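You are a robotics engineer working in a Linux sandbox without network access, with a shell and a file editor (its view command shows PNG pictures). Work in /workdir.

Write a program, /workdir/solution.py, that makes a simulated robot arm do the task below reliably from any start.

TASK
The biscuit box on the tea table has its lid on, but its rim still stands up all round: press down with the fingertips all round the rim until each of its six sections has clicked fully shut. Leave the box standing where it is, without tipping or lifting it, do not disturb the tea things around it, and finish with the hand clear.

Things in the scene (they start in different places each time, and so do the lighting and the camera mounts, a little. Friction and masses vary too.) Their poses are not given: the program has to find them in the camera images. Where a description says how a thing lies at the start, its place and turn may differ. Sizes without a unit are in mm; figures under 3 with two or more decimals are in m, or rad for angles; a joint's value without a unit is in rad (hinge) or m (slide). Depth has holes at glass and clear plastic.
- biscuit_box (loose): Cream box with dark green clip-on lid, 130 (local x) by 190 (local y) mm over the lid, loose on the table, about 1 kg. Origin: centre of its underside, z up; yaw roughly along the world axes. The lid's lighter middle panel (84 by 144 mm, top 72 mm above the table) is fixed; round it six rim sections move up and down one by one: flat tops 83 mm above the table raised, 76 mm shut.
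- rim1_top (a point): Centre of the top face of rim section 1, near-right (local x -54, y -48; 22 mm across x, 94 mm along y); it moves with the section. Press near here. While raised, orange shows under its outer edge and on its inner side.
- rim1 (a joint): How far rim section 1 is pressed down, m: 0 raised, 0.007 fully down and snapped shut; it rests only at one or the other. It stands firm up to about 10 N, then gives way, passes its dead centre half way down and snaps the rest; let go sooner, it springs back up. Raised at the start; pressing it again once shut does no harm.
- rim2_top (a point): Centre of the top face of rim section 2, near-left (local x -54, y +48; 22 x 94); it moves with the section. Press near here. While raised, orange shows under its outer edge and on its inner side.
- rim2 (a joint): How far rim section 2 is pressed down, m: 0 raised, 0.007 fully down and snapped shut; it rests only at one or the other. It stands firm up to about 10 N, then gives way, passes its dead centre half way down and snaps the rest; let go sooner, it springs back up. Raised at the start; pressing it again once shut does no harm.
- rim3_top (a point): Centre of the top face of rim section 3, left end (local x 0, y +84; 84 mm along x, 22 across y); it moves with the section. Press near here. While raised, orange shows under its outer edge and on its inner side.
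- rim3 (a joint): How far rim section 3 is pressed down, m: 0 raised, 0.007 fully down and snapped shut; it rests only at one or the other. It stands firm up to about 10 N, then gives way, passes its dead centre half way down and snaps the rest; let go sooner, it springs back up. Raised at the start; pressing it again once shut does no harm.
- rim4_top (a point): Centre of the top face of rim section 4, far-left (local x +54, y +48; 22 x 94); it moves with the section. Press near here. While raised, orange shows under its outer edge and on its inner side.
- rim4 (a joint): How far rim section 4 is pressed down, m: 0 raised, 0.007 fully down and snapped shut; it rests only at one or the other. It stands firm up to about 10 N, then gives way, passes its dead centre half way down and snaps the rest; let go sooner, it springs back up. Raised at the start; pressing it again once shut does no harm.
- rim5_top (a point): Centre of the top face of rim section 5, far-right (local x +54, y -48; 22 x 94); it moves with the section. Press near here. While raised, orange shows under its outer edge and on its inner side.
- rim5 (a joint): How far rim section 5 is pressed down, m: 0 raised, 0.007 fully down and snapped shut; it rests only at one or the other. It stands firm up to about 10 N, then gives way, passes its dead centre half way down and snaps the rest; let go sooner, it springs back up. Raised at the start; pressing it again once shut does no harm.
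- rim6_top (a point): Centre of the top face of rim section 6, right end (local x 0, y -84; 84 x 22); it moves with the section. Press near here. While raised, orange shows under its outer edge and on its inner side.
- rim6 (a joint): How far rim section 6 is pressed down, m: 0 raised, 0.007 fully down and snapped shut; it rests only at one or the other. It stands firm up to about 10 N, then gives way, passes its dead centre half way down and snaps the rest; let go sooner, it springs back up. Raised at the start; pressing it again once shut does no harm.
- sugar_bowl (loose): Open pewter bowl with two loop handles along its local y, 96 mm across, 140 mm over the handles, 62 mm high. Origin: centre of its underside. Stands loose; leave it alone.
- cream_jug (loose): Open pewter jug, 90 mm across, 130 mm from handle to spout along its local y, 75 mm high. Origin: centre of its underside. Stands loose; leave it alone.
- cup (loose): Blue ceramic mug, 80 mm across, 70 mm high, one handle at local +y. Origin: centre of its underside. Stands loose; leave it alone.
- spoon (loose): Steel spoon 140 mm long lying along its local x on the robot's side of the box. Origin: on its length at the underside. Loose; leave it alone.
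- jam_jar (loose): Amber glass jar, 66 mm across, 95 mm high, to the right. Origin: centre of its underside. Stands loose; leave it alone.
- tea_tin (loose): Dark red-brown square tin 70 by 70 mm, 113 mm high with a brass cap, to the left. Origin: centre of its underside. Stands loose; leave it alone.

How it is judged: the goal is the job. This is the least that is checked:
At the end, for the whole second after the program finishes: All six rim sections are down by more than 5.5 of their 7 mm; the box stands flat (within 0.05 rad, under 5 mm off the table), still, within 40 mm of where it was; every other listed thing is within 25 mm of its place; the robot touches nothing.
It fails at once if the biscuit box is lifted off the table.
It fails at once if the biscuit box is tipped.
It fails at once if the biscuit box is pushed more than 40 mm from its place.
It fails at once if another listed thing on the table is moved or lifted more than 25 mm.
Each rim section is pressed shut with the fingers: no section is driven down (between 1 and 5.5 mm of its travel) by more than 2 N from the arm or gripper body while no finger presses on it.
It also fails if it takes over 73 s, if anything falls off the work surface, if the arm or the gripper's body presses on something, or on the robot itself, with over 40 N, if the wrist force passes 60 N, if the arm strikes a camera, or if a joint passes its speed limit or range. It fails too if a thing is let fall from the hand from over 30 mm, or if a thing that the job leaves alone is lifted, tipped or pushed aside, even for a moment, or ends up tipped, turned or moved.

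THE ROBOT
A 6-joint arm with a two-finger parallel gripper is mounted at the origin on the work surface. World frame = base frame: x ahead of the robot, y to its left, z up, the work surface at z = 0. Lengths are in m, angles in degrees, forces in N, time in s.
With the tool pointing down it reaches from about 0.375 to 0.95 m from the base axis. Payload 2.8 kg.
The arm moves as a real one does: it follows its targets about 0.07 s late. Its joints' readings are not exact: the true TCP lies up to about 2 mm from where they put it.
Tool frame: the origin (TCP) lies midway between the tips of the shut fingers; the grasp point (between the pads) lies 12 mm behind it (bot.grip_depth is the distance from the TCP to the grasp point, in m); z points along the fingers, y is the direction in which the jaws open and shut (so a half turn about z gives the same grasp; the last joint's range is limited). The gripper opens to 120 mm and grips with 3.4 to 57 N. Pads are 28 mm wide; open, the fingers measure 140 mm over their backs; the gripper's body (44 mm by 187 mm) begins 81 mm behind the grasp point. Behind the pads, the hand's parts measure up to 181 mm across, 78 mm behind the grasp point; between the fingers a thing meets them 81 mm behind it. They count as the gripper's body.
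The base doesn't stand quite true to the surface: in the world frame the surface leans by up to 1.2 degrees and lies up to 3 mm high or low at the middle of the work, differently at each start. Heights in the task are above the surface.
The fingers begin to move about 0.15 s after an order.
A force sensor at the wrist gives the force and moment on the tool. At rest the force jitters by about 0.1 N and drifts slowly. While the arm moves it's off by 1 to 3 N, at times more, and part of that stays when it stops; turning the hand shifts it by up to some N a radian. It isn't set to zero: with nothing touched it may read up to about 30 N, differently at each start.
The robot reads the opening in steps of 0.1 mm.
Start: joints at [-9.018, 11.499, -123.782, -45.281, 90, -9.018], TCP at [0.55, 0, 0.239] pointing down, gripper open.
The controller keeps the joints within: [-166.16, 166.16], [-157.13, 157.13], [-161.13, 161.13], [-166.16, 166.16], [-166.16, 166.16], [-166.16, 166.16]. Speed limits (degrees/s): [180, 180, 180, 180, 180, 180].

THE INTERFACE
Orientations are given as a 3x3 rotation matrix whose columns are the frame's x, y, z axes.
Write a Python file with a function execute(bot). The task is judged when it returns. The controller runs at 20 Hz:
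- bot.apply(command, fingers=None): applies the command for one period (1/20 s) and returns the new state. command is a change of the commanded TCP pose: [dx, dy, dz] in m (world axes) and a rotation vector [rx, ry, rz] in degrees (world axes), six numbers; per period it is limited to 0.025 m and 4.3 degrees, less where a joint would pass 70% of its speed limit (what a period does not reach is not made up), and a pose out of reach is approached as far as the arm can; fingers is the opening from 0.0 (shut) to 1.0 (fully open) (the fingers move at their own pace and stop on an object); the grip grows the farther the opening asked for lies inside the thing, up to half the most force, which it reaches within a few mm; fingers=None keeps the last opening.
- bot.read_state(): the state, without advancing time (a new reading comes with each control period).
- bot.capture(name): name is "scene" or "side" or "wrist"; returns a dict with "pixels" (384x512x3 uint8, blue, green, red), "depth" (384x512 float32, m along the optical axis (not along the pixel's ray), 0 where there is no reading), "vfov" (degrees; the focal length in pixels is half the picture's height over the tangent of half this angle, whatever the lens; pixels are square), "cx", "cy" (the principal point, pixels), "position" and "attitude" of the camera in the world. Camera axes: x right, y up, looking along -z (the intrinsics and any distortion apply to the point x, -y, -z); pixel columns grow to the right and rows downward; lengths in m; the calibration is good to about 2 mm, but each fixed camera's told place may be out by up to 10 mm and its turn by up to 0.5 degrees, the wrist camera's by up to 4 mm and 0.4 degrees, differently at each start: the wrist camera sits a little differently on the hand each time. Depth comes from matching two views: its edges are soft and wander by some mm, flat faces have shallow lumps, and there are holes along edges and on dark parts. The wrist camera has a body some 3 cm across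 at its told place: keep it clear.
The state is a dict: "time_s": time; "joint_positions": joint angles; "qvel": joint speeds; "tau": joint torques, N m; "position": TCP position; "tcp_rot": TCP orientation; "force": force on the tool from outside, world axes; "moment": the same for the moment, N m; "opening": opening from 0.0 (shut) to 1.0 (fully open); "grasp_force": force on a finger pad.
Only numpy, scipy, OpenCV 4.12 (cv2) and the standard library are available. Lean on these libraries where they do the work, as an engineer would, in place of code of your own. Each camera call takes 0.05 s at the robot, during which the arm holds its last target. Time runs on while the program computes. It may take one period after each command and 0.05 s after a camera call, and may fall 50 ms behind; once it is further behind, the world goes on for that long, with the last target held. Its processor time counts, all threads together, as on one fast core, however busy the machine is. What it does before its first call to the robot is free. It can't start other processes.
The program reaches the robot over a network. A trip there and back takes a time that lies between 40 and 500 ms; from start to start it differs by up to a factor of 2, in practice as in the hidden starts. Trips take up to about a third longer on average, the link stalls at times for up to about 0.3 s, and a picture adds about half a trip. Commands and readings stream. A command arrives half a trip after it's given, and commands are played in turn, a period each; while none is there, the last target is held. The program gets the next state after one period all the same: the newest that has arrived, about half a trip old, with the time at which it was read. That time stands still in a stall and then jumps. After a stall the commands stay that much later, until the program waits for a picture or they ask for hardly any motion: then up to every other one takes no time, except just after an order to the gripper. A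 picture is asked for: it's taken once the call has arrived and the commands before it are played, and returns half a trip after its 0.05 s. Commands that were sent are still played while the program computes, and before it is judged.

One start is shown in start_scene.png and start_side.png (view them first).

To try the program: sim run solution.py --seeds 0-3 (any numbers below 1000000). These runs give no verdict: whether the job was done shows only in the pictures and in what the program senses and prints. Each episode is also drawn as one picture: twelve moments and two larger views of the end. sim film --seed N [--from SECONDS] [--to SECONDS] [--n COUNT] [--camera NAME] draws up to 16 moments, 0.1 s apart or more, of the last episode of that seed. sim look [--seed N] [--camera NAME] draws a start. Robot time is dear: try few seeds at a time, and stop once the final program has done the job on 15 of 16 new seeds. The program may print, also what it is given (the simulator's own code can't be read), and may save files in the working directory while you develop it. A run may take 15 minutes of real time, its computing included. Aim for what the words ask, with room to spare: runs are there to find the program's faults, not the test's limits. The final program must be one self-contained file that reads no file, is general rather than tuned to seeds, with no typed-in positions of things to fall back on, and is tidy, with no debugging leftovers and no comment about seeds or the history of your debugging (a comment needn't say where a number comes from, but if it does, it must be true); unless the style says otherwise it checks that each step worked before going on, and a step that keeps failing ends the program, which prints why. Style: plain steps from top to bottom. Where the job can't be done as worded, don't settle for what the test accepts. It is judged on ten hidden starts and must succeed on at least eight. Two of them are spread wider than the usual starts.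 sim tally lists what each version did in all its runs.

View /workdir/start_scene.png

View /workdir/start_side.png

```bash
cd /workdir; ls -la; sim --help; sim run --help; sim look --help; sim film --help
```

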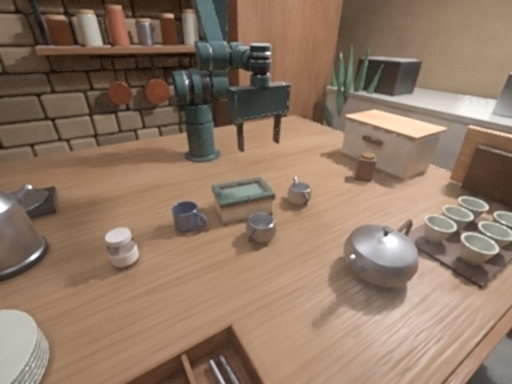

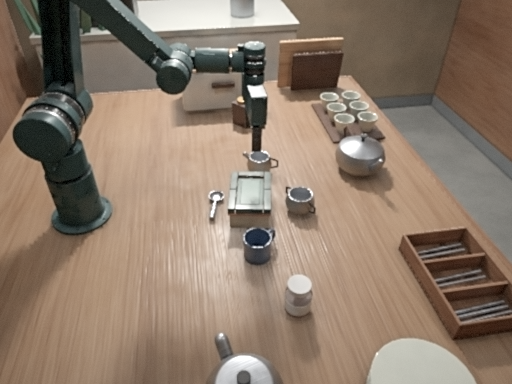

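```text
total 536
drwxr-xr-x  3 agent agent   4096 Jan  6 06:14 .
drwxr-xr-x 23 root  root    4096 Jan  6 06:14 ..
drwxr-xr-x  2 agent agent   4096 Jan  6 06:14 pics
-rw-r--r--  1 agent agent 264774 Jan  1  1970 start_scene.png
-rw-r--r--  1 agent agent 266589 Jan  1  1970 start_side.png
usage: sim [-h] {run,look,film,tally} ...

positional arguments:
  {run,look,film,tally}

options:
  -h, --help            show this help message and exit
usage: sim run [-h] [--seeds SEEDS] [--film] program

positional arguments:
  program

options:
  -h, --help     show this help message and exit
  --seeds SEEDS
  --film
usage: sim look [-h] [--seed SEED] [--camera CAMERA]

options:
  -h, --help       show this help message and exit
  --seed SEED
  --camera CAMERA
usage: sim film [-h] [--seed SEED] [--from START] [--to STOP] [--n N]
                [--camera CAMERA]

options:
  -h, --help       show this help message and exit
  --seed SEED
  --from START
  --to STOP
  --n N
  --camera CAMERA
```

```bash
cd /workdir; cat > probe.py <<'E'
import numpy as np, pickle, time, os
def execute(bot):
    s=bot.read_state(); print(s, bot.grip_depth)
    d={}
    for n in ("scene","side","wrist"):
        d[n]=bot.capture(n); print(n,{k:v for k,v in d[n].items() if k not in("pixels","depth")})
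    for i in range(20): s=bot.apply([0,0,0.005,0,0,0],0.0)
    for i in range(12): s=bot.apply([0]*6)
    d['wrist2']=bot.capture('wrist'); d['s']=s
    print(s)
    k=len([f for f in os.listdir('.') if f.startswith('p_')])
    pickle.dump(d,open(f'p_{int(time.time()*1000)}.pkl','wb'))
E
sim run probe.py --seeds 0-2; ls . pics
```

```text
seed 0: ran (4.67 s)
  peaks (forces smoothed over 0.04 s; joint_speed as a share of its limit): {'wrist_N': 1.72, 'joint_speed': 0.11}
  printed:
    {'time_s': 0.0, 'joint_positions': array([  -9.01566749,   11.77774641, -123.79933846,  -45.01368915,
             90.00208577,   -9.0189563 ]), 'qvel': array([ 0.07174978,  0.00010016, -0.07393126, -0.09363081,  0.04556088,
           -0.00413349]), 'tau': array([-3.90532947e-01, -2.31006431e+01,  2.36005916e+01, -3.87786458e+00,
           -1.01139188e-02,  9.50442736e-03]), 'position': array([5.48293405e-01, 3.22658507e-04, 2.34805608e-01]), 'tcp_rot': array([[ 9.99952897e-01,  4.95665504e-05, -9.70576645e-03],
           [ 6.48738111e-05, -9.99998755e-01,  1.57682206e-03],
           [-9.70567621e-03, -1.57737744e-03, -9.99951655e-01]]), 'force': array([  5.01784987,   9.64888003, -16.1621652 ]), 'moment': array([ 0.17997886, -0.13420688, -0.02357505]), 'grasp_force': 0.0, 'opening': 1.0003331112591605} 0.0115
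    scene {'vfov': 72.30420044764826, 'cx': 256.9816854545972, 'cy': 190.16361167956975, 'position': array([ 1.21671902, -0.43209891,  0.55845235]), 'attitude': array([[ 0.52602723, -0.44542304,  0.72449546],
           [ 0.85035286,  0.26146334, -0.45665845],
           [ 0.01397719,  0.85629156,  0.51630359]])}
    side {'vfov': 49.36100839846884, 'cx': 253.12624195277107, 'cy': 186.1788823657474, 'position': array([ 0.3854216 , -1.09675705,  0.85374477]), 'attitude': array([[ 0.98796178,  0.08824144, -0.12706285],
           [-0.15468843,  0.57271751, -0.80502555],
           [ 0.0017345 ,  0.81498963,  0.57947295]])}
    wrist {'vfov': 66.15383893457336, 'cx': 258.1144605697979, 'cy': 193.44215403919895, 'position': array([0.63102854, 0.00074748, 0.39628495]), 'attitude': array([[ 7.04787921e-04,  9.53839255e-01,  3.00316797e-01],
           [-9.99999018e-01,  1.03608053e-03, -9.43893434e-04],
           [-1.21147500e-03, -3.00315837e-01,  9.53839048e-01]])}
    {'time_s': 2.7667, 'joint_positions': array([  -9.01210038,    2.09874916, -115.18975838,  -27.45027678,
             90.00434829,   -9.01832362]), 'qvel': array([-0.06131459,  0.41620418, -0.80779009,  0.65088491, -0.04824493,
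           -0.04491913]), 'tau': array([-8.26952143e-01, -2.86539692e+01,  2.06521253e+01, -1.60686252e+00,
           -8.16715973e-02, -3.20918089e-04]), 'position': array([ 5.50730940e-01, -2.02065707e-05,  3.40239120e-01]), 'tcp_rot': array([[ 9.99996073e-01,  1.08208426e-04,  2.80043597e-03],
           [ 1.09237479e-04, -9.99999927e-01, -3.67311285e-04],
           [ 2.80039602e-03,  3.67615755e-04, -9.99996011e-01]]), 'force': array([  5.53267912,  10.22090448, -15.55696293]), 'moment': array([ 0.18071585, -0.14248156, -0.01220059]), 'grasp_force': 0.0, 'opening': 0.0034976682211858763}
seed 1: ran (4.74 s)
  peaks (forces smoothed over 0.04 s; joint_speed as a share of its limit): {'wrist_N': 1.63, 'joint_speed': 0.11}
  printed:
    {'time_s': 0.0, 'joint_positions': array([  -9.01650196,   11.50326644, -123.79573976,  -45.01561335,
             90.0003361 ,   -9.01822015]), 'qvel': array([-0.0475006 , -0.01437408,  0.03188123,  0.02774753, -0.02042601,
            0.03044993]), 'tau': array([-4.86774501e-02, -4.02260876e+01,  2.38622720e+01, -3.88567455e+00,
            3.37480826e-02,  2.26525663e-02]), 'position': array([5.48775081e-01, 2.30818926e-04, 2.37436099e-01]), 'tcp_rot': array([[ 9.99988072e-01,  2.80660351e-05, -4.88408096e-03],
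           [ 3.18805997e-05, -9.99999695e-01,  7.80943846e-04],
           [-4.88405755e-03, -7.81090239e-04, -9.99987768e-01]]), 'force': array([ 1.43814129, -9.19529871, -4.1675449 ]), 'moment': array([-0.02139785,  0.06323283, -0.1373797 ]), 'grasp_force': 0.0, 'opening': 1.0003331112591605} 0.0115
    scene {'vfov': 72.30420044764826, 'cx': 256.9816854545972, 'cy': 190.16361167956975, 'position': array([ 1.22952744, -0.44553964,  0.50760607]), 'attitude': array([[ 5.47144299e-01, -3.99731222e-01,  7.35423733e-01],
           [ 8.37038289e-01,  2.61148768e-01, -4.80799566e-01],
           [ 1.35596167e-04,  8.78644565e-01,  4.77476398e-01]])}
    side {'vfov': 49.36100839846884, 'cx': 253.12624195277107, 'cy': 186.1788823657474, 'position': array([ 0.39938025, -1.07230891,  0.88158288]), 'attitude': array([[ 0.98331356,  0.13864114, -0.11778399],
           [-0.17739604,  0.58728485, -0.78970067],
           [-0.04031225,  0.7974178 ,  0.60207955]])}
    wrist {'vfov': 66.15383893457336, 'cx': 258.1144605697979, 'cy': 193.44215403919895, 'position': array([0.63079149, 0.00074378, 0.39942897]), 'attitude': array([[ 6.49645371e-04,  9.55332761e-01,  2.95531546e-01],
           [-9.99999732e-01,  7.20748466e-04, -1.31659128e-04],
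           [-3.38782186e-04, -2.95531381e-01,  9.55332972e-01]])}
    {'time_s': 2.8, 'joint_positions': array([  -9.01723156,    2.02702017, -115.21742408,  -27.44687621,
             89.99788919,   -9.01822672]), 'qvel': array([ 0.04089292, -0.32867581,  0.2406868 , -0.12007434, -0.01418611,
            0.0214063 ]), 'tau': array([-2.29211020e-01, -2.40413177e+01,  2.21796065e+01, -1.65183799e+00,
            6.30260996e-03,  2.37539562e-02]), 'position': array([ 5.50504770e-01, -6.10381426e-05,  3.40652722e-01]), 'tcp_rot': array([[ 9.99993932e-01,  1.62757473e-05,  3.48365817e-03],
           [ 1.83316770e-05, -9.99999826e-01, -5.90132894e-04],
           [ 3.48364796e-03,  5.90193174e-04, -9.99993758e-01]]), 'force': array([ 1.70413849, -9.08903963, -2.70962438]), 'moment': array([-0.03172669,  0.04066896, -0.130946  ]), 'grasp_force': 0.0, 'opening': 0.0034976682211858763}
seed 2: ran (4.48 s)
  peaks (forces smoothed over 0.04 s; joint_speed as a share of its limit): {'wrist_N': 1.63, 'joint_speed': 0.11}
  printed:
    {'time_s': 0.0, 'joint_positions': array([  -9.01419851,   11.77900331, -123.79969525,  -45.01380452,
             90.00279988,   -9.01790687]), 'qvel': array([ 0.03203714, -0.0261603 , -0.01275648,  0.02517624,  0.05377156,
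           -0.04874974]), 'tau': array([-4.45500538e-01, -2.32369333e+01,  2.35521807e+01, -3.87650180e+00,
           -1.98208830e-02, -1.80999537e-02]), 'position': array([5.48289177e-01, 3.40414636e-04, 2.34791289e-01]), 'tcp_rot': array([[ 9.99952664e-01,  5.67292852e-05, -9.72968032e-03],
           [ 7.22318165e-05, -9.99998729e-01,  1.59297980e-03],
           [-9.72957758e-03, -1.59360719e-03, -9.99951397e-01]]), 'force': array([ -0.37513078,  -3.50666157, -13.86906572]), 'moment': array([ 2.39710518e-01, -2.23156094e-02,  8.29507270e-05]), 'grasp_force': 0.0, 'opening': 1.0003331112591605} 0.0115
    scene {'vfov': 72.30420044764826, 'cx': 256.9816854545972, 'cy': 190.16361167956975, 'position': array([ 1.23263742, -0.42397546,  0.53859083]), 'attitude': array([[ 0.51466801, -0.43953075,  0.73615865],
           [ 0.85737884,  0.26812604, -0.43932897],
           [-0.00428471,  0.85727542,  0.51484026]])}
    side {'vfov': 49.36100839846884, 'cx': 253.12624195277107, 'cy': 186.1788823657474, 'position': array([ 0.37905014, -1.07925918,  0.88447424]), 'attitude': array([[ 0.98558034,  0.0901203 , -0.1432122 ],
           [-0.16860928,  0.59420825, -0.78643974],
           [ 0.01422368,  0.79924645,  0.60083508]])}
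    wrist {'vfov': 66.15383893457336, 'cx': 258.1144605697979, 'cy': 193.44215403919895, 'position': array([0.63103634, 0.00075469, 0.39627823]), 'attitude': array([[ 7.18683144e-04,  9.53841712e-01,  3.00308962e-01],
           [-9.99998988e-01,  1.05420642e-03, -9.55228366e-04],
           [-1.22772430e-03, -3.00307972e-01,  9.53841504e-01]])}
    {'time_s': 2.65, 'joint_positions': array([  -9.01364012,    2.26431693, -115.25965557,  -27.44226309,
             90.00356664,   -9.01831222]), 'qvel': array([-0.21561824,  0.74467608, -1.14695776,  0.86323194, -0.18808216,
            0.03963781]), 'tau': array([-7.26272019e-01, -3.86312578e+01,  2.11130794e+01, -1.48578645e+00,
           -5.72594520e-02, -8.23978270e-03]), 'position': array([5.50229974e-01, 4.11446567e-05, 3.37996263e-01]), 'tcp_rot': array([[ 9.99999018e-01,  8.12996889e-05, -1.39873443e-03],
           [ 8.16982748e-05, -9.99999956e-01,  2.84907025e-04],
           [-1.39871120e-03, -2.85021020e-04, -9.99998981e-01]]), 'force': array([ -0.3157006 ,  -3.46813919, -14.2452224 ]), 'moment': array([ 2.45346051e-01, -4.04134485e-03,  1.62127560e-04]), 'grasp_force': 0.0, 'opening': 0.0034976682211858763}
seed 0 drawn, picture: /workdir/pics/film_3_0.png
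seed 1 drawn, picture: /workdir/pics/film_3_1.png
seed 2 drawn, picture: /workdir/pics/film_3_2.png
3 run
.:
p_1799216124189.pkl
p_1799216125025.pkl
p_1799216125230.pkl
pics
probe.py
start_scene.png
start_side.png

pics:
film_3_0.png
film_3_1.png
film_3_2.png
```

```bash
cd /workdir; cat > v.py <<'E'
import pickle,glob,cv2,numpy as np
rows=[]
for f in sorted(glob.glob('p_*.pkl')):
    d=pickle.load(open(f,'rb'))
    z=d['wrist2']['depth']
    rows.append(np.hstack([d['wrist']['pixels'],d['wrist2']['pixels'],cv2.applyColorMap(np.clip((z-.35)/.2*255,0,255).astype('u1'),cv2.COLORMAP_JET)]))
cv2.imwrite('v.png',np.vstack(rows))
E
python3 v.py
```

View /workdir/v.png

View /workdir/pics/film_3_0.png

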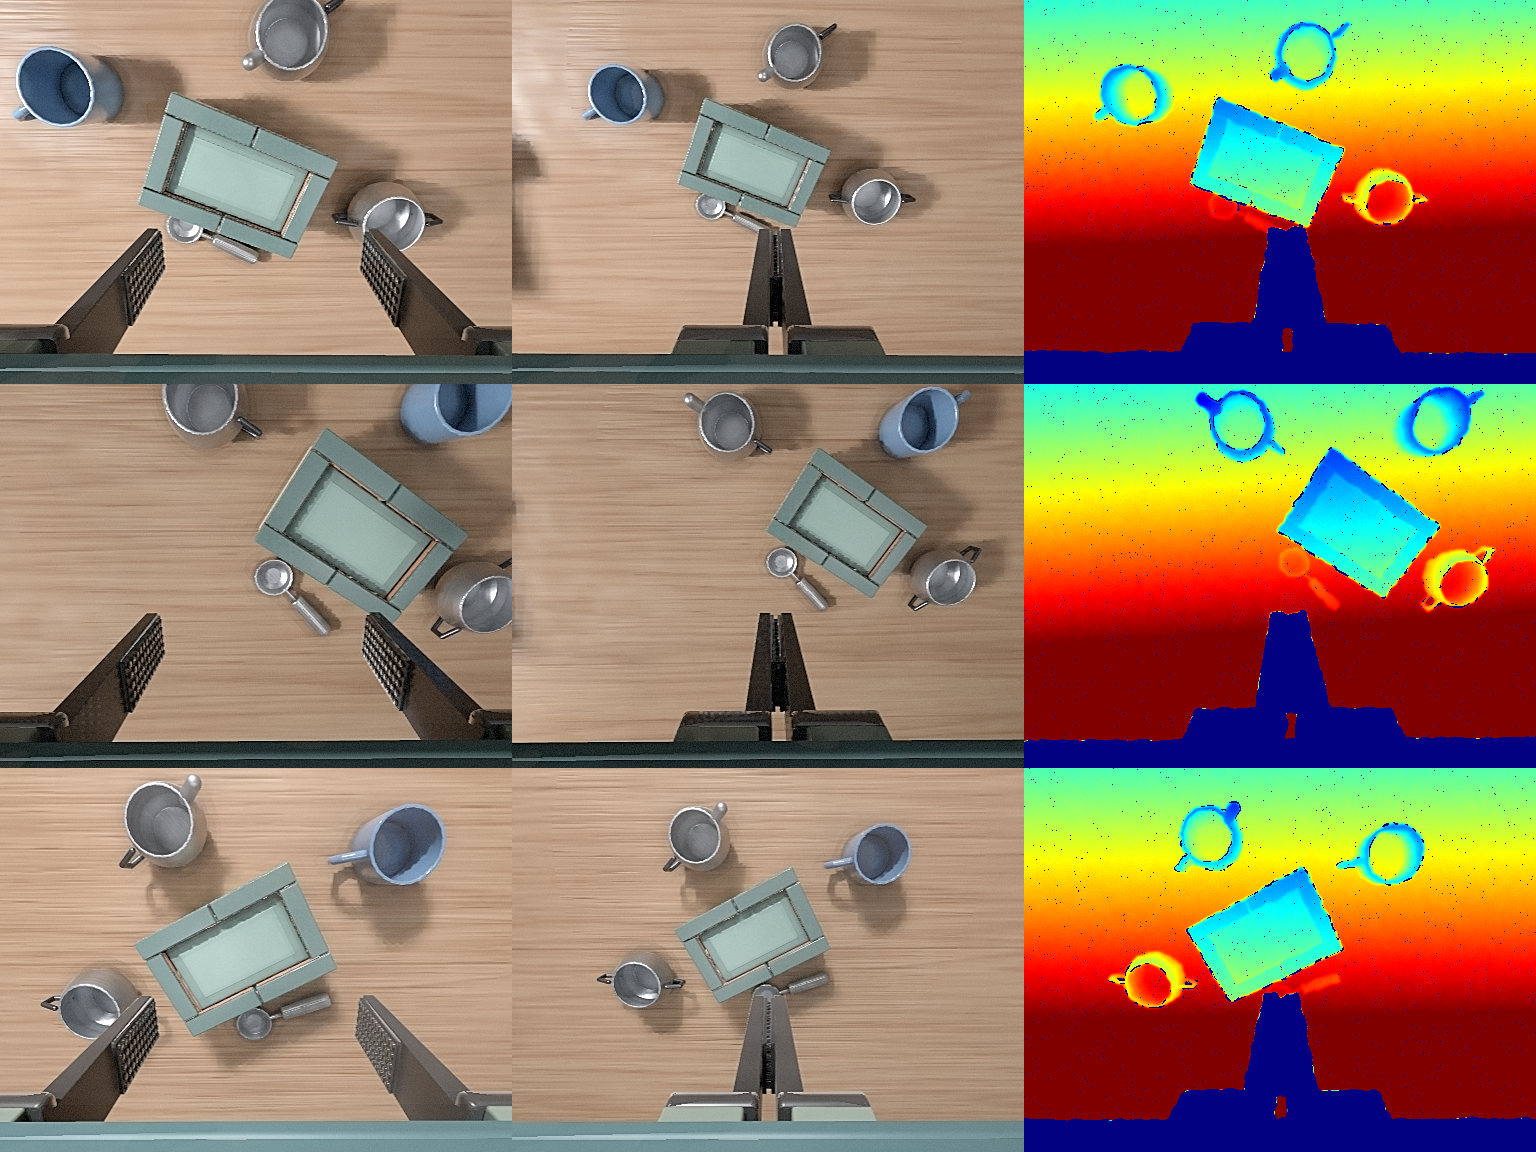

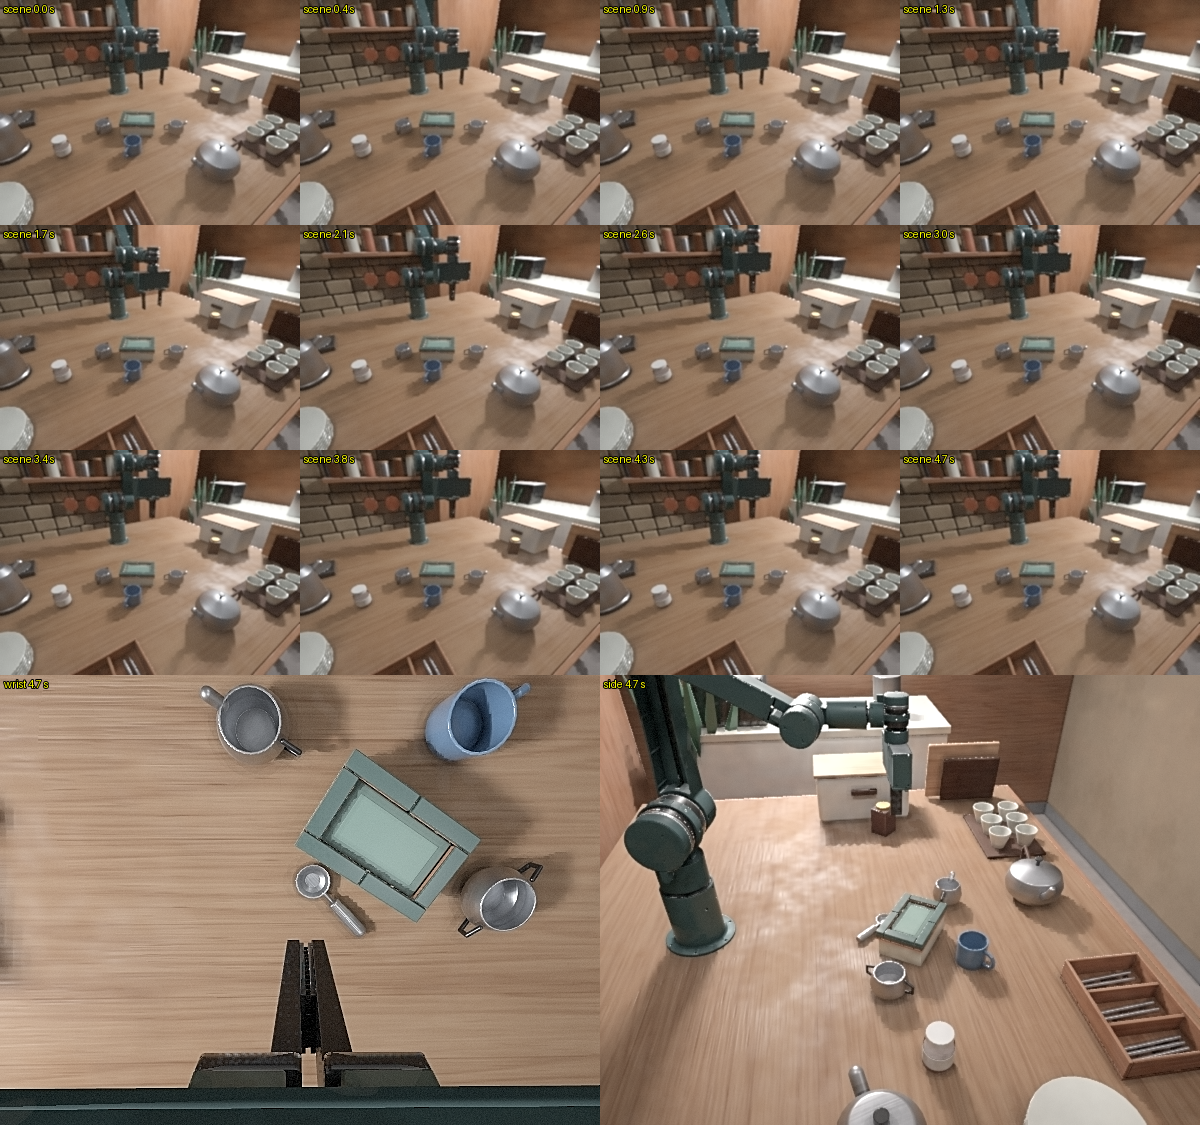

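```bash
cd /workdir; cat > v2.py <<'E'
import pickle,glob,cv2,numpy as np
def cloud(c):
    z=c['depth'];h,w=z.shape;f=h/2/np.tan(np.radians(c['vfov'])/2)
    v,u=np.mgrid[:h,:w]
    return np.dstack([(u-c['cx'])/f*z,-(v-c['cy'])/f*z,-z])@c['attitude'].T+c['position'],z>0
rows=[]
for f in sorted(glob.glob('p_*.pkl')):
    d=pickle.load(open(f,'rb'));row=[]
    for n in('wrist','wrist2','side','scene'):
        c=d[n];P,ok=cloud(c)
        m=ok&(abs(P[...,2])<.03)&(abs(P[...,0]-.55)<.3)&(abs(P[...,1])<.4)
        A=np.dstack([P[...,:2],np.ones(ok.shape)])
        for t in(.015,.008,.004,.003):
            k=np.linalg.lstsq(A[m],P[m][:,2],rcond=None)[0];H=P[...,2]-A@k;m=ok&(abs(H)<t)&(abs(P[...,0]-.55)<.3)&(abs(P[...,1])<.4)
        hsv=cv2.cvtColor(c['pixels'],cv2.COLOR_BGR2HSV)
        g=ok&(hsv[...,0]>40)&(hsv[...,0]<95)&(hsv[...,1]>15)&(H>.055)&(H<.1)
        g=cv2.morphologyEx(g.astype('u1'),cv2.MORPH_CLOSE,np.ones((5,5)));g=cv2.morphologyEx(g,cv2.MORPH_OPEN,np.ones((3,3)))
        N,l,st,_=cv2.connectedComponentsWithStats(g);g=(l==1+np.argmax(st[1:,4]))&ok&(H>.055)
        print(n,k.round(4),H[m].std().round(4),cv2.minAreaRect((P[g][:,:2]*1000).astype('f4')),np.percentile(H[g],[20,80]).round(4),np.percentile(hsv[g],[5,50,95],axis=0).tolist())
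        if n[0]=='w':
            im=cv2.applyColorMap(np.clip((H-.065)/.025*255,0,255).astype('u1'),cv2.COLORMAP_JET)
            t=abs(H)<.01; im[t]=np.clip(128+H[t]*30000,0,255)[:,None]
            row.append(im)
    row.append(g[...,None].repeat(3,2).astype('u1')*255)
    rows.append(np.hstack(row))
cv2.imwrite('v.png',np.vstack(rows))
E
python3 v2.py
```

View /workdir/v.png

```text
wrist [ 0.0035  0.0125 -0.0036] 0.0009 ((538.4306640625, 27.112411499023438), (199.532958984375, 141.91282653808594), 67.9967269897461) [0.0724 0.0832] [[57.900000000000205, 22.0, 97.0], [82.0, 35.0, 167.0], [88.0, 44.0, 204.0]]
wrist2 [ 0.0033  0.0126 -0.0036] 0.001 ((539.412353515625, 26.38103485107422), (198.5352020263672, 138.6494140625), 68.33763122558594) [0.0723 0.083 ] [[51.0, 19.0, 88.0], [82.0, 35.0, 158.0], [88.0, 43.0, 195.0]]
side [ 0.0089  0.0173 -0.0023] 0.0016 ((27.819782257080078, -42.216156005859375), (117.8281021118164, 47.23291015625), 22.76753044128418) [0.0636 0.091 ] [[60.0, 26.0, 47.0], [75.0, 43.0, 55.5], [82.0, 55.0, 65.0]]
scene [ 0.004   0.0223 -0.0046] 0.0014 ((556.7515258789062, 28.550506591796875), (183.28878784179688, 111.79363250732422), 68.9066162109375) [0.0728 0.081 ] [[45.0, 18.0, 77.0], [73.0, 29.0, 134.0], [77.0, 34.0, 167.0]]
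wrist [-0.0016  0.0184  0.0033] 0.0009 ((573.1563720703125, -117.23213195800781), (208.9421844482422, 138.09603881835938), 57.34236145019531) [0.0725 0.0834] [[64.0, 21.0, 81.0], [82.0, 34.0, 139.0], [87.0, 42.0, 181.0]]
wrist2 [-0.0019  0.0185  0.003 ] 0.001 ((575.0655517578125, -113.75334167480469), (201.11038208007812, 136.30499267578125), 56.86635971069336) [0.0725 0.0833] [[63.200000000000045, 19.0, 80.0], [81.0, 33.0, 142.0], [87.0, 41.0, 179.0]]
side [-0.0087  0.0142  0.004 ] 0.0016 ((584.4190673828125, -110.7511978149414), (194.49229431152344, 107.83161926269531), 58.202579498291016) [0.0729 0.0804] [[50.0, 15.0, 105.10000000000001], [72.0, 21.0, 167.0], [78.0, 24.0, 196.0]]
scene [-0.0061  0.0169  0.0137] 0.0014 ((582.6025390625, -114.25520324707031), (179.62686157226562, 117.13719177246094), 56.565311431884766) [0.0731 0.0829] [[43.0, 17.0, 78.2], [74.0, 27.0, 124.0], [80.0, 37.0, 162.0]]
wrist [-0.0186  0.0023  0.0112] 0.0009 ((531.9685668945312, 25.80182647705078), (139.39955139160156, 199.50074768066406), 27.411874771118164) [0.0722 0.0829] [[73.0, 20.0, 108.0], [83.0, 31.0, 166.0], [87.0, 37.0, 209.0]]
wrist2 [-0.0187  0.0023  0.0114] 0.001 ((533.0933227539062, 26.08692169189453), (136.28372192382812, 195.17042541503906), 27.54451560974121) [0.0722 0.0828] [[65.95000000000005, 18.0, 102.0], [82.0, 30.0, 158.0], [87.0, 35.0, 197.0]]
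side [-0.0189 -0.0017  0.0018] 0.0016 ((542.744140625, 32.691650390625), (143.44540405273438, 216.63397216796875), 27.387481689453125) [0.0726 0.0817] [[33.0, 17.0, 91.1], [74.0, 29.0, 147.0], [81.0, 36.0, 187.0]]
scene [-0.0155  0.0034  0.0035] 0.0014 ((537.8395385742188, 19.019027709960938), (141.90476989746094, 199.798828125), 26.272024154663086) [0.0745 0.0825] [[48.0, 19.0, 88.0], [75.0, 33.0, 133.0], [81.0, 41.0, 163.0]]
```

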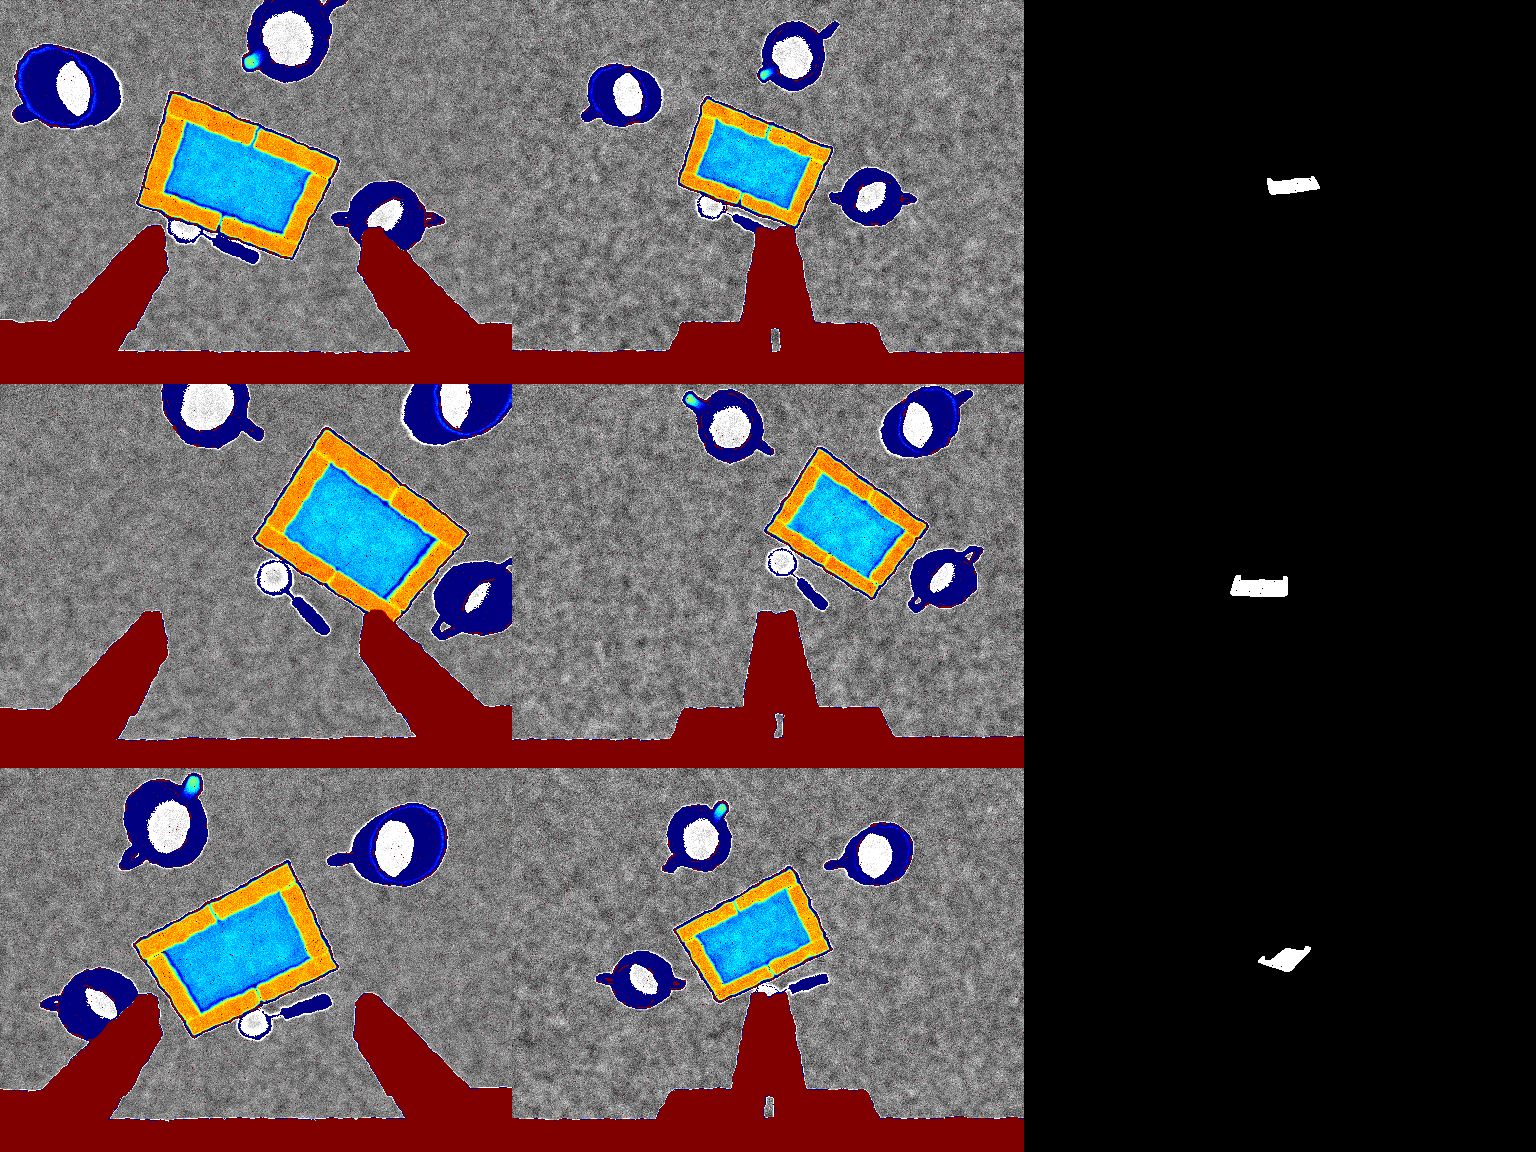

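```bash
cd /workdir; cat > percep.py <<'E'
import cv2
import numpy as np
from scipy.spatial.transform import Rotation

LID_SIZE = np.array([0.130, 0.190])
RAISED, SHUT, PANEL = 0.083, 0.076, 0.072
SECTIONS = {1: (-0.054, -0.048), 2: (-0.054, 0.048), 3: (0.0, 0.084),
            4: (0.054, 0.048), 5: (0.054, -0.048), 6: (0.0, -0.084)}

def point_cloud(shot):
    depth = shot["depth"]
    rows, cols = np.indices(depth.shape)
    focal = depth.shape[0] / 2 / np.tan(np.radians(shot["vfov"]) / 2)
    rays = np.dstack([(cols - shot["cx"]) / focal, (shot["cy"] - rows) / focal, -np.ones(depth.shape)])
    return (rays * depth[..., None]) @ shot["attitude"].T + shot["position"], depth > 0

def fit_table(points):
    design = np.c_[points[:, :2], np.ones(len(points))]
    plane = np.zeros(3)
    for band in (0.025, 0.010, 0.005, 0.003):
        near = np.abs(points[:, 2] - design @ plane) < band
        plane = np.linalg.lstsq(design[near], points[near, 2], rcond=None)[0]
    return plane

def find_lid(shot):
    points, valid = point_cloud(shot)
    plane = fit_table(points[valid][::20])
    height = points[..., 2] - points[..., :2] @ plane[:2] - plane[2]
    level = valid & (height > PANEL - 0.006) & (height < RAISED + 0.006)
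    mask = cv2.morphologyEx(level.astype(np.uint8), cv2.MORPH_CLOSE, np.ones((3, 3)))
    mask = cv2.morphologyEx(mask, cv2.MORPH_OPEN, np.ones((9, 9)))
    n, labels, stats, _ = cv2.connectedComponentsWithStats(mask)
    lid = (labels == 1 + np.argmax(stats[1:, 4])) & level
    centre, size, ang = cv2.minAreaRect(points[lid][:, :2].astype(np.float32))
    yaw = np.radians((ang + (90 if size[0] > size[1] else 0) + 90) % 180 - 90)
    return np.array(centre), yaw, plane, sorted(size)
E
cat percep.py > probe2.py; cat >> probe2.py <<'E'
import pickle,time
def execute(bot):
    def go(p,R=None,T=1.5):
        s=bot.read_state(); d=p-s['position']
        r=np.zeros(3) if R is None else Rotation.from_matrix(R@s['tcp_rot'].T).as_rotvec(degrees=True)
        n=int(T*20); t=np.linspace(0,1,n+1)
        for w in np.diff(t*t*(3-2*t)): bot.apply(np.r_[d,r]*w,0.0)
        for i in range(14): s=bot.apply([0]*6)
        print('err',((s['position']-p)*1000).round(1))
    go(np.array([.55,0,.33]))
    c,yaw,pl,size=find_lid(bot.capture('wrist')); print(c,np.degrees(yaw),pl,size)
    Rb=Rotation.from_euler('z',yaw).as_matrix(); R=Rb@np.diag([1,-1,-1.])
    logs=[]
    for k,v in((1,.003),(4,.006)):
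        q=np.array(SECTIONS[k])*[47/54,1]; xy=c+Rb[:2,:2]@q; z=pl@np.r_[xy,1]+RAISED
        go(np.r_[xy,z+.03],R,2)
        go(np.r_[xy,z+.012],R,.6)
        f0=bot.read_state()['force']; L=[];cmd=0;z0=bot.read_state()['position'][2]-z
        def st(dz):
            nonlocal cmd
            cmd+=dz; s=bot.apply([0,0,dz,0,0,0]); L.append(np.r_[s['time_s'],(cmd+z0)*1000,(s['position']-np.r_[xy,z])*1000,s['force']-f0]); return L[-1]
        for i in range(300):
            r=st(-v/20)
            if r[-1]>18 or r[4]<-12: break
        for i in range(14): st(0)
        for i in range(40): st(.001)
        logs.append(np.array(L))
    go(np.r_[c-[0.03,0],.28],R)
    pickle.dump((logs,bot.capture('wrist')),open(f'q_{int(time.time()*1000)}.pkl','wb'))
E
sim run probe2.py --seeds 0-1
cat > pl.py <<'E'
import pickle,glob,numpy as np
np.set_printoptions(suppress=True,precision=2,linewidth=150)
for f in sorted(glob.glob('q_*')):
    for L in pickle.load(open(f,'rb'))[0]:
        print(f); print(L[:-22:3])
E
python3 pl.py
```

```text
seed 0: ran (31.11 s)
  peaks (forces smoothed over 0.04 s; joint_speed as a share of its limit): {'wrist_N': 31.96, 'joint_speed': 0.18}
  printed:
    err [ 1.6 -0.2  3.7]
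    [ 0.57570767 -0.11213244] -32.624427795410156 [-0.00210885  0.01860318  0.00312692] [0.13462617993354797, 0.1970045119524002]
    err [ 0.3 -0.2  0.2]
    err [-0.5 -0.  -0.5]
    err [ 0.7 -0.3  8. ]
    err [ 0.1 -0.1 -0.2]
    err [ 0.3  0.  12.6]
seed 1: ran (32.32 s)
  peaks (forces smoothed over 0.04 s; joint_speed as a share of its limit): {'wrist_N': 29.94, 'joint_speed': 0.18}
  printed:
    err [ 1.1 -0.1  1. ]
    [0.53578395 0.02584325] 27.55717277526856 [-0.01848643  0.00231802  0.01126869] [0.13399885594844818, 0.19490379095077515]
    err [ 0.6 -0.2  0.3]
    err [-0.5  0.1 -0.4]
    err [-0.1  0.1  8.6]
    err [ 0.2 -0.1 -0.3]
    err [ 0.1 -0.4  9.7]
seed 0 drawn, picture: /workdir/pics/film_5_0.png
seed 1 drawn, picture: /workdir/pics/film_5_1.png
2 run
q_1799216323555.pkl
[[ 6.54 11.32 -0.41 -0.06 11.54 -0.03 -0.28  0.32]
 [ 6.73 10.87 -0.39 -0.06 11.55  0.2  -0.1   0.37]
 [ 6.88 10.42 -0.39 -0.05 11.55  0.05 -0.06  0.25]
 [ 7.02  9.97 -0.33 -0.09 11.61 -0.08 -0.05  0.21]
 [ 7.14  9.52  0.05 -0.24 11.95 -0.03  0.06  0.38]
 [ 7.34  9.07 -0.16 -0.18 10.77  0.45 -0.42  0.18]
 [ 7.48  8.62 -0.23 -0.13 10.16  0.39 -0.21  0.07]
 [ 7.63  8.17 -0.25 -0.12  9.64  0.35 -0.13  0.14]
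 [ 7.78  7.72 -0.25 -0.11  9.18  0.52  0.13 -0.04]
 [ 7.93  7.27 -0.25 -0.12  8.72  0.46  0.2   0.23]
 [ 8.07  6.82 -0.24 -0.12  8.3   0.46  0.14  0.22]
 [ 8.23  6.37 -0.23 -0.13  7.83  0.32 -0.1   0.48]
 [ 8.38  5.92 -0.23 -0.13  7.41  0.19 -0.38  0.23]
 [ 8.5   5.47 -0.21 -0.14  7.11  0.27 -0.12  0.4 ]
 [ 8.67  5.02 -0.21 -0.13  6.59  0.12 -0.38  0.19]
 [ 8.82  4.57 -0.21 -0.13  6.12  0.15 -0.1   0.09]
 [ 8.98  4.12 -0.21 -0.14  5.64  0.02 -0.34  0.53]
 [ 9.14  3.67 -0.2  -0.14  5.17  0.11 -0.22  0.45]
 [ 9.27  3.22 -0.2  -0.14  4.79  0.23 -0.26  0.51]
 [ 9.43  2.77 -0.2  -0.14  4.32  0.13 -0.19  0.52]
 [ 9.58  2.32 -0.2  -0.14  3.85  0.16 -0.28  0.31]
 [ 9.73  1.87 -0.21 -0.14  3.39  0.15 -0.42  0.24]
 [ 9.88  1.42 -0.21 -0.13  2.97  0.1  -0.32  0.41]
 [10.03  0.97 -0.22 -0.13  2.49  0.1  -0.18  0.2 ]
 [10.18  0.52 -0.2  -0.14  2.08 -0.18 -0.03  1.32]
 [10.27  0.07 -0.17 -0.15  2.03 -2.62  0.71  4.61]
 [10.47 -0.38  0.14 -0.39  1.97 -4.3   1.29  8.86]
 [10.62 -0.83  0.51 -0.63  1.95 -4.89  0.95 11.  ]
 [10.77 -1.28  0.58 -0.67  1.55 -3.91  0.48  9.37]
 [10.94 -1.73  0.56 -0.65  0.84 -1.75 -0.19  6.5 ]
 [11.09 -2.18  0.55 -0.64  0.27 -0.6  -0.65  4.81]
 [11.24 -2.63  0.5  -0.61 -0.41  1.16 -1.11  2.93]
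 [11.38 -3.08 -0.28  0.01 -1.72  0.14 -0.63  0.62]
 [11.5  -3.53 -0.56  0.14 -2.44  0.35 -0.39  0.13]
 [11.69 -3.98 -0.44  0.18 -2.77  0.01 -0.32  0.53]
 [11.79 -4.43 -0.34  0.12 -2.96  0.32 -0.21  0.22]
 [11.98 -4.88 -0.32  0.09 -3.47  0.5  -0.23  0.26]
 [12.1  -5.33 -0.32  0.1  -3.81  0.29 -0.26  0.08]
 [12.28 -5.78 -0.34  0.11 -4.34  0.14 -0.    0.12]
 [12.43 -6.23 -0.35  0.12 -4.82  0.01  0.03  0.33]
 [12.55 -6.68 -0.34  0.11 -5.08 -0.84  0.36  2.19]
 [12.73 -7.13 -0.12 -0.05 -5.14 -3.82  1.03  7.4 ]
 [12.85 -7.58  0.1  -0.21 -5.16 -4.56  1.23  9.48]
 [13.03 -8.03  0.45 -0.44 -5.2  -5.11  0.83 12.12]
 [13.18 -8.48  0.79 -0.63 -5.22 -5.87  1.27 14.52]
 [13.33 -8.93  1.11 -0.81 -5.24 -6.57  1.08 16.54]
 [13.49 -9.23  1.46 -0.99 -5.26 -7.51  1.43 18.86]
 [13.63 -9.23  1.77 -1.14 -5.28 -7.79  1.4  20.87]
 [13.75 -9.23  2.03 -1.27 -5.29 -8.05  1.54 22.64]
 [13.94 -9.23  2.14 -1.33 -5.29 -8.04  1.54 23.04]
 [14.07 -9.23  2.14 -1.32 -5.29 -8.01  1.57 23.02]
 [14.24 -7.23  2.13 -1.32 -5.29 -7.95  1.58 23.1 ]
 [14.32 -4.23  2.14 -1.33 -5.29 -7.92  1.57 23.  ]
 [14.52 -1.23  2.14 -1.32 -5.29 -8.09  1.56 23.02]
 [14.68  1.77  1.7  -1.08 -5.08  3.   -2.02  3.31]
 [14.83  4.77 -0.85  0.35 -4.5  -0.48  0.03 -0.5 ]
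 [14.95  7.77 -0.32  0.14 -0.93  0.01 -0.25  0.  ]]
q_1799216323555.pkl
[[ 20.19  11.47   0.05  -0.07  11.75   0.12   0.15   0.09]
 [ 20.32  10.57  -0.04  -0.04  11.68   0.14   0.15  -0.08]
 [ 20.48   9.67  -0.09  -0.04  11.65   0.14   0.06  -0.03]
 [ 20.62   8.77   0.34  -0.16  12.04   0.41   0.12  -0.28]
 [ 20.75   7.87   0.73  -0.25  12.17   0.01   0.08  -0.05]
 [ 20.89   6.97   0.3   -0.13  10.41   0.09  -0.24  -0.29]
 [ 21.08   6.07   0.2   -0.12   8.84   0.14  -0.19  -0.08]
 [ 21.23   5.17   0.17  -0.11   7.83   0.4    0.02   0.09]
 [ 21.37   4.27   0.17  -0.11   7.    -0.1    0.22   0.21]
 [ 21.52   3.37   0.17  -0.11   6.03  -0.15   0.47  -0.18]
 [ 21.68   2.47   0.17  -0.11   5.08   0.15   0.4   -0.37]
 [ 21.84   1.57   0.17  -0.11   4.13   0.43   0.35   0.09]
 [ 21.98   0.67   0.17  -0.11   3.28  -0.15   0.15   0.02]
 [ 22.11  -0.23   0.16  -0.1    2.52   0.12   0.02   0.03]
 [ 22.15  -1.13   0.16  -0.11   2.28  -0.01   0.21  -0.27]
 [ 22.39  -2.03   0.62  -0.3    1.98  -4.66   1.28   8.36]
 [ 22.57  -2.93   0.85  -0.39   1.84  -5.61   1.25   9.83]
 [ 22.73  -3.83   0.76  -0.36   0.38  -0.95   0.07   4.62]
 [ 22.88  -4.73   0.56  -0.29  -1.02   1.82   0.26   1.42]
 [ 23.01  -5.63  -0.73   0.11  -3.34  -0.22  -0.01   0.14]
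 [ 23.17  -6.53  -0.49   0.12  -3.95  -0.19  -0.02  -0.1 ]
 [ 23.31  -7.43  -0.42   0.17  -4.66  -0.18   0.17  -0.11]
 [ 23.47  -8.33  -0.29   0.18  -5.1   -4.22   0.82   5.26]
 [ 23.64  -9.23   0.44  -0.15  -5.17  -4.88   0.8    8.4 ]
 [ 23.78 -10.13   1.    -0.37  -5.24  -5.2    0.95  11.47]
 [ 23.93 -11.03   1.57  -0.57  -5.31  -6.02   0.92  13.95]
 [ 24.03 -11.93   1.97  -0.71  -5.35  -6.85   1.05  15.84]
 [ 24.06 -12.83   2.07  -0.74  -5.36  -6.86   1.15  16.15]
 [ 24.38 -13.43   3.32  -1.13  -5.49  -8.24   1.42  22.86]
 [ 24.5  -13.43   3.61  -1.22  -5.52  -8.89   1.23  24.29]
 [ 24.67 -13.43   4.28  -1.43  -5.58  -9.63   1.98  27.5 ]
 [ 24.83 -13.43   4.92  -1.63  -5.63 -10.     2.12  30.23]
 [ 24.97 -13.43   4.94  -1.64  -5.64 -10.09   2.03  30.32]
 [ 25.11 -11.43   4.94  -1.63  -5.64 -10.08   1.94  30.1 ]
 [ 25.27  -8.43   4.94  -1.64  -5.63 -10.02   1.89  30.14]
 [ 25.44  -5.43   4.94  -1.64  -5.64 -10.06   1.97  30.2 ]
 [ 25.58  -2.43   4.87  -1.59  -5.55  -4.59   0.53  22.62]
 [ 25.74   0.57   3.68  -0.88  -5.32   4.16  -0.75   8.76]
 [ 25.78   3.57   3.16  -0.59  -5.27   4.46  -0.16   6.49]]
q_1799216327929.pkl
[[  6.61  11.46  -0.35   0.04  11.71  -0.03   0.11   0.08]
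 [  6.75  11.01  -0.36   0.05  11.7    0.09   0.08   0.31]
 [  6.91  10.56  -0.33   0.18  11.7   -0.08   0.14   0.11]
 [  7.04  10.11  -0.34   0.19  11.69   0.2    0.12   0.15]
 [  7.17   9.66   0.04   0.09  11.96  -0.21   0.31   0.26]
 [  7.35   9.21  -0.15   0.11  10.91  -0.39  -0.29   0.32]
 [  7.49   8.76  -0.23   0.15  10.31  -0.21  -0.09   0.27]
 [  7.64   8.31  -0.84   0.3    9.48  -0.2   -0.1    0.13]
 [  7.79   7.86  -0.78   0.29   9.11  -0.06  -0.18   0.45]
 [  7.97   7.41  -0.75   0.28   8.64   0.32  -0.11   0.37]
 [  8.11   6.96  -0.74   0.28   8.21   0.11  -0.06   0.39]
 [  8.25   6.51  -0.73   0.28   7.79  -0.09   0.03   0.28]
 [  8.39   6.06  -0.72   0.28   7.36  -0.02  -0.13   0.42]
 [  8.52   5.61  -0.71   0.27   7.    -0.26   0.01   0.41]
 [  8.72   5.16  -0.69   0.27   6.41  -0.21  -0.02   0.22]
 [  8.86   4.71  -0.69   0.27   5.99  -0.23  -0.17   0.45]
 [  8.93   4.26  -0.68   0.27   5.76  -0.35   0.04   0.18]
 [  9.14   3.81  -0.67   0.27   5.14  -0.07   0.01   0.39]
 [  9.31   3.36  -0.67   0.26   4.64  -0.06   0.16   0.22]
 [  9.44   2.91  -0.67   0.26   4.24  -0.22   0.05   0.36]
 [  9.62   2.46  -0.69  -0.04   3.72  -0.16  -0.01   0.47]
 [  9.72   2.01  -0.69  -0.07   3.39   0.13  -0.03   0.34]
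 [  9.89   1.56  -0.69  -0.08   2.9   -0.09  -0.07   0.35]
 [ 10.04   1.11  -0.68  -0.07   2.45   0.04  -0.14   0.29]
 [ 10.21   0.66  -0.68  -0.08   1.96   0.06  -0.07   0.47]
 [ 10.36   0.21  -0.68  -0.08   1.5    0.07  -0.08   0.33]
 [ 10.5   -0.24  -0.69  -0.08   1.07   0.17   0.02   0.33]
 [ 10.66  -0.69  -0.69  -0.07   0.6    0.     0.03   0.33]
 [ 10.8   -1.14  -0.69  -0.07   0.18  -0.02   0.09   0.24]
 [ 10.94  -1.59  -0.7   -0.07  -0.25   0.23   0.16   0.44]
 [ 11.11  -2.04  -0.75  -0.22  -0.76   0.12   0.11   0.3 ]
 [ 11.27  -2.49  -0.69  -0.22  -0.9   -3.98   0.81   6.49]
 [ 11.42  -2.94  -0.35  -0.33  -0.93  -4.43   0.9    8.61]
 [ 11.56  -3.39   0.    -0.44  -0.95  -5.07   0.82  10.95]
 [ 11.69  -3.84   0.06  -0.46  -1.34  -3.93   0.51   8.85]
 [ 11.87  -4.29   0.03  -0.46  -2.05  -2.16   0.07   6.52]
 [ 12.01  -4.74   0.01  -0.47  -2.59  -0.54  -0.48   4.85]
 [ 12.15  -5.19  -0.03  -0.46  -3.23   0.99  -0.54   3.17]
 [ 12.23  -5.64  -0.06  -0.47  -3.61   1.84  -0.5    2.48]
 [ 12.45  -6.09  -1.21  -0.14  -5.33   0.19  -0.21   0.82]
 [ 12.62  -6.54  -1.04  -0.11  -5.55   0.05   0.19   0.63]
 [ 12.75  -6.99  -0.97  -0.14  -5.85  -0.33   0.01   0.63]
 [ 12.9   -7.44  -0.95  -0.15  -6.25   0.13   0.25   0.4 ]
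 [ 13.03  -7.89  -0.23  -0.34  -6.27   0.03  -0.1    0.6 ]
 [ 13.15  -8.34  -0.31  -0.32  -6.69  -0.1    0.02   0.39]
 [ 13.34  -8.79  -0.33  -0.31  -7.26   0.16   0.05   0.29]
 [ 13.46  -9.24  -0.35  -0.31  -7.62   0.09  -0.06   0.45]
 [ 13.65  -9.69  -0.32  -0.31  -7.99  -2.23   0.59   4.3 ]
 [ 13.81 -10.14  -0.07  -0.35  -8.05  -4.07   0.06   7.79]
 [ 13.96 -10.59   0.23  -0.41  -8.08  -5.32   0.39  10.4 ]
 [ 14.08 -11.04   0.51  -0.47  -8.1   -5.71   0.39  12.55]
 [ 14.26 -11.49   0.91  -0.56  -8.13  -6.68   0.32  15.55]
 [ 14.39 -11.94   1.21  -0.63  -8.15  -7.41   0.58  17.53]
 [ 14.57 -12.09   1.6   -0.71  -8.18  -8.45   0.87  20.16]
 [ 14.68 -12.09   1.87  -0.77  -8.2   -8.74   0.97  22.12]
 [ 14.85 -12.09   2.24  -0.85  -8.23  -9.48   1.18  24.95]
 [ 15.01 -12.09   2.27  -0.86  -8.23  -9.48   1.09  24.73]
 [ 15.17 -12.09   2.28  -0.86  -8.23  -9.54   1.16  24.76]
 [ 15.32  -9.09   2.27  -0.86  -8.24  -9.42   1.22  24.7 ]
 [ 15.45  -6.09   2.28  -0.86  -8.23  -9.44   1.02  24.75]
 [ 15.62  -3.09   2.26  -0.86  -8.22  -8.85   0.98  23.59]
 [ 15.76  -0.09   1.67  -0.68  -7.94   1.73  -0.71   1.68]
 [ 15.88   2.91  -0.44   0.15  -7.9   -0.73  -0.39  -0.3 ]
 [ 15.98   5.91   0.12  -0.04  -4.53   0.17  -0.58   0.47]]
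q_1799216327929.pkl
[[ 21.21  11.41   0.11  -0.12  11.69  -0.02  -0.05   0.15]
 [ 21.32  10.51  -0.02  -0.12  11.62  -0.04   0.05   0.15]
 [ 21.51   9.61  -0.11  -0.13  11.56  -0.09  -0.01   0.15]
 [ 21.62   8.71   0.27  -0.29  11.9   -0.26  -0.39   0.06]
 [ 21.81   7.81   0.78  -0.26  11.78  -0.04   0.15   0.83]
 [ 21.95   6.91   0.42  -0.28  10.22  -0.23   0.03   0.16]
 [ 22.11   6.01   0.28  -0.27   8.9    0.01   0.28   0.2 ]
 [ 22.21   5.11   0.23  -0.27   8.19  -0.04   0.04   0.22]
 [ 22.42   4.21   0.16   0.13   6.88  -0.17  -0.04   0.29]
 [ 22.54   3.31   0.17   0.13   6.13  -0.16   0.16   0.47]
 [ 22.63   2.41   0.18   0.13   5.58  -0.42  -0.04   0.56]
 [ 22.85   1.51  -0.47   0.13   3.93   0.02   0.19   0.12]
 [ 22.99   0.61  -0.34   0.12   3.32   0.04   0.17   0.55]
 [ 23.17  -0.29  -0.36   0.12   2.23  -0.06   0.02   0.36]
 [ 23.29  -1.19  -0.35   0.12   1.48  -0.04   0.1    0.63]
 [ 23.43  -2.09  -0.36   0.12   0.69  -0.1    0.19   0.32]
 [ 23.61  -2.99  -0.38   0.12  -0.42  -0.17   0.12   0.41]
 [ 23.76  -3.89  -0.39   0.13  -1.32  -0.47   0.05   1.27]
 [ 23.91  -4.79   0.13   0.14  -1.45  -3.95  -0.19   7.42]
 [ 24.07  -5.69   0.77   0.16  -1.62  -4.59  -0.2    9.85]
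 [ 24.18  -6.59   0.69   0.15  -2.51  -1.86  -0.03   6.99]
 [ 24.37  -7.49   0.51   0.12  -4.18   1.91   0.09   2.06]
 [ 24.51  -8.39  -0.99   0.08  -6.53   0.43  -0.05   0.07]
 [ 24.62  -9.29  -0.9    0.14  -6.98  -0.16   0.15  -0.04]
 [ 24.82 -10.19  -0.72   0.11  -7.92  -0.15   0.13   0.25]
 [ 24.94 -11.09  -0.67   0.12  -8.5   -2.05  -0.09   3.34]
 [ 25.12 -11.99   0.     0.14  -8.63  -3.94  -0.43   8.91]
 [ 25.24 -12.89   0.58   0.17  -8.69  -5.08  -0.43  12.07]
 [ 25.41 -13.79   1.3    0.22  -8.79  -6.32  -0.41  16.08]
 [ 25.56 -14.39   1.94   0.27  -8.86  -7.51  -0.41  19.73]
 [ 25.68 -14.39   2.45   0.32  -8.92  -8.32  -0.45  22.72]
 [ 25.85 -14.39   3.2    0.38  -9.02  -9.59  -0.07  27.53]
 [ 25.99 -14.39   3.49   0.4   -9.05 -10.06  -0.17  28.56]
 [ 26.17 -14.39   3.5    0.4   -9.04 -10.09  -0.14  28.5 ]
 [ 26.31 -12.39   3.49   0.4   -9.05 -10.03  -0.22  28.45]
 [ 26.46  -9.39   3.5    0.4   -9.04  -9.98  -0.25  28.51]
 [ 26.59  -6.39   3.5    0.4   -9.05 -10.07  -0.12  28.51]
 [ 26.74  -3.39   3.46   0.39  -9.01  -8.18  -0.24  25.06]
 [ 26.8   -0.39   3.36   0.37  -8.86  -0.98   0.13  14.71]
 [ 27.07   2.61  -1.03   0.15  -8.2   -0.78   0.32  -0.13]]
```

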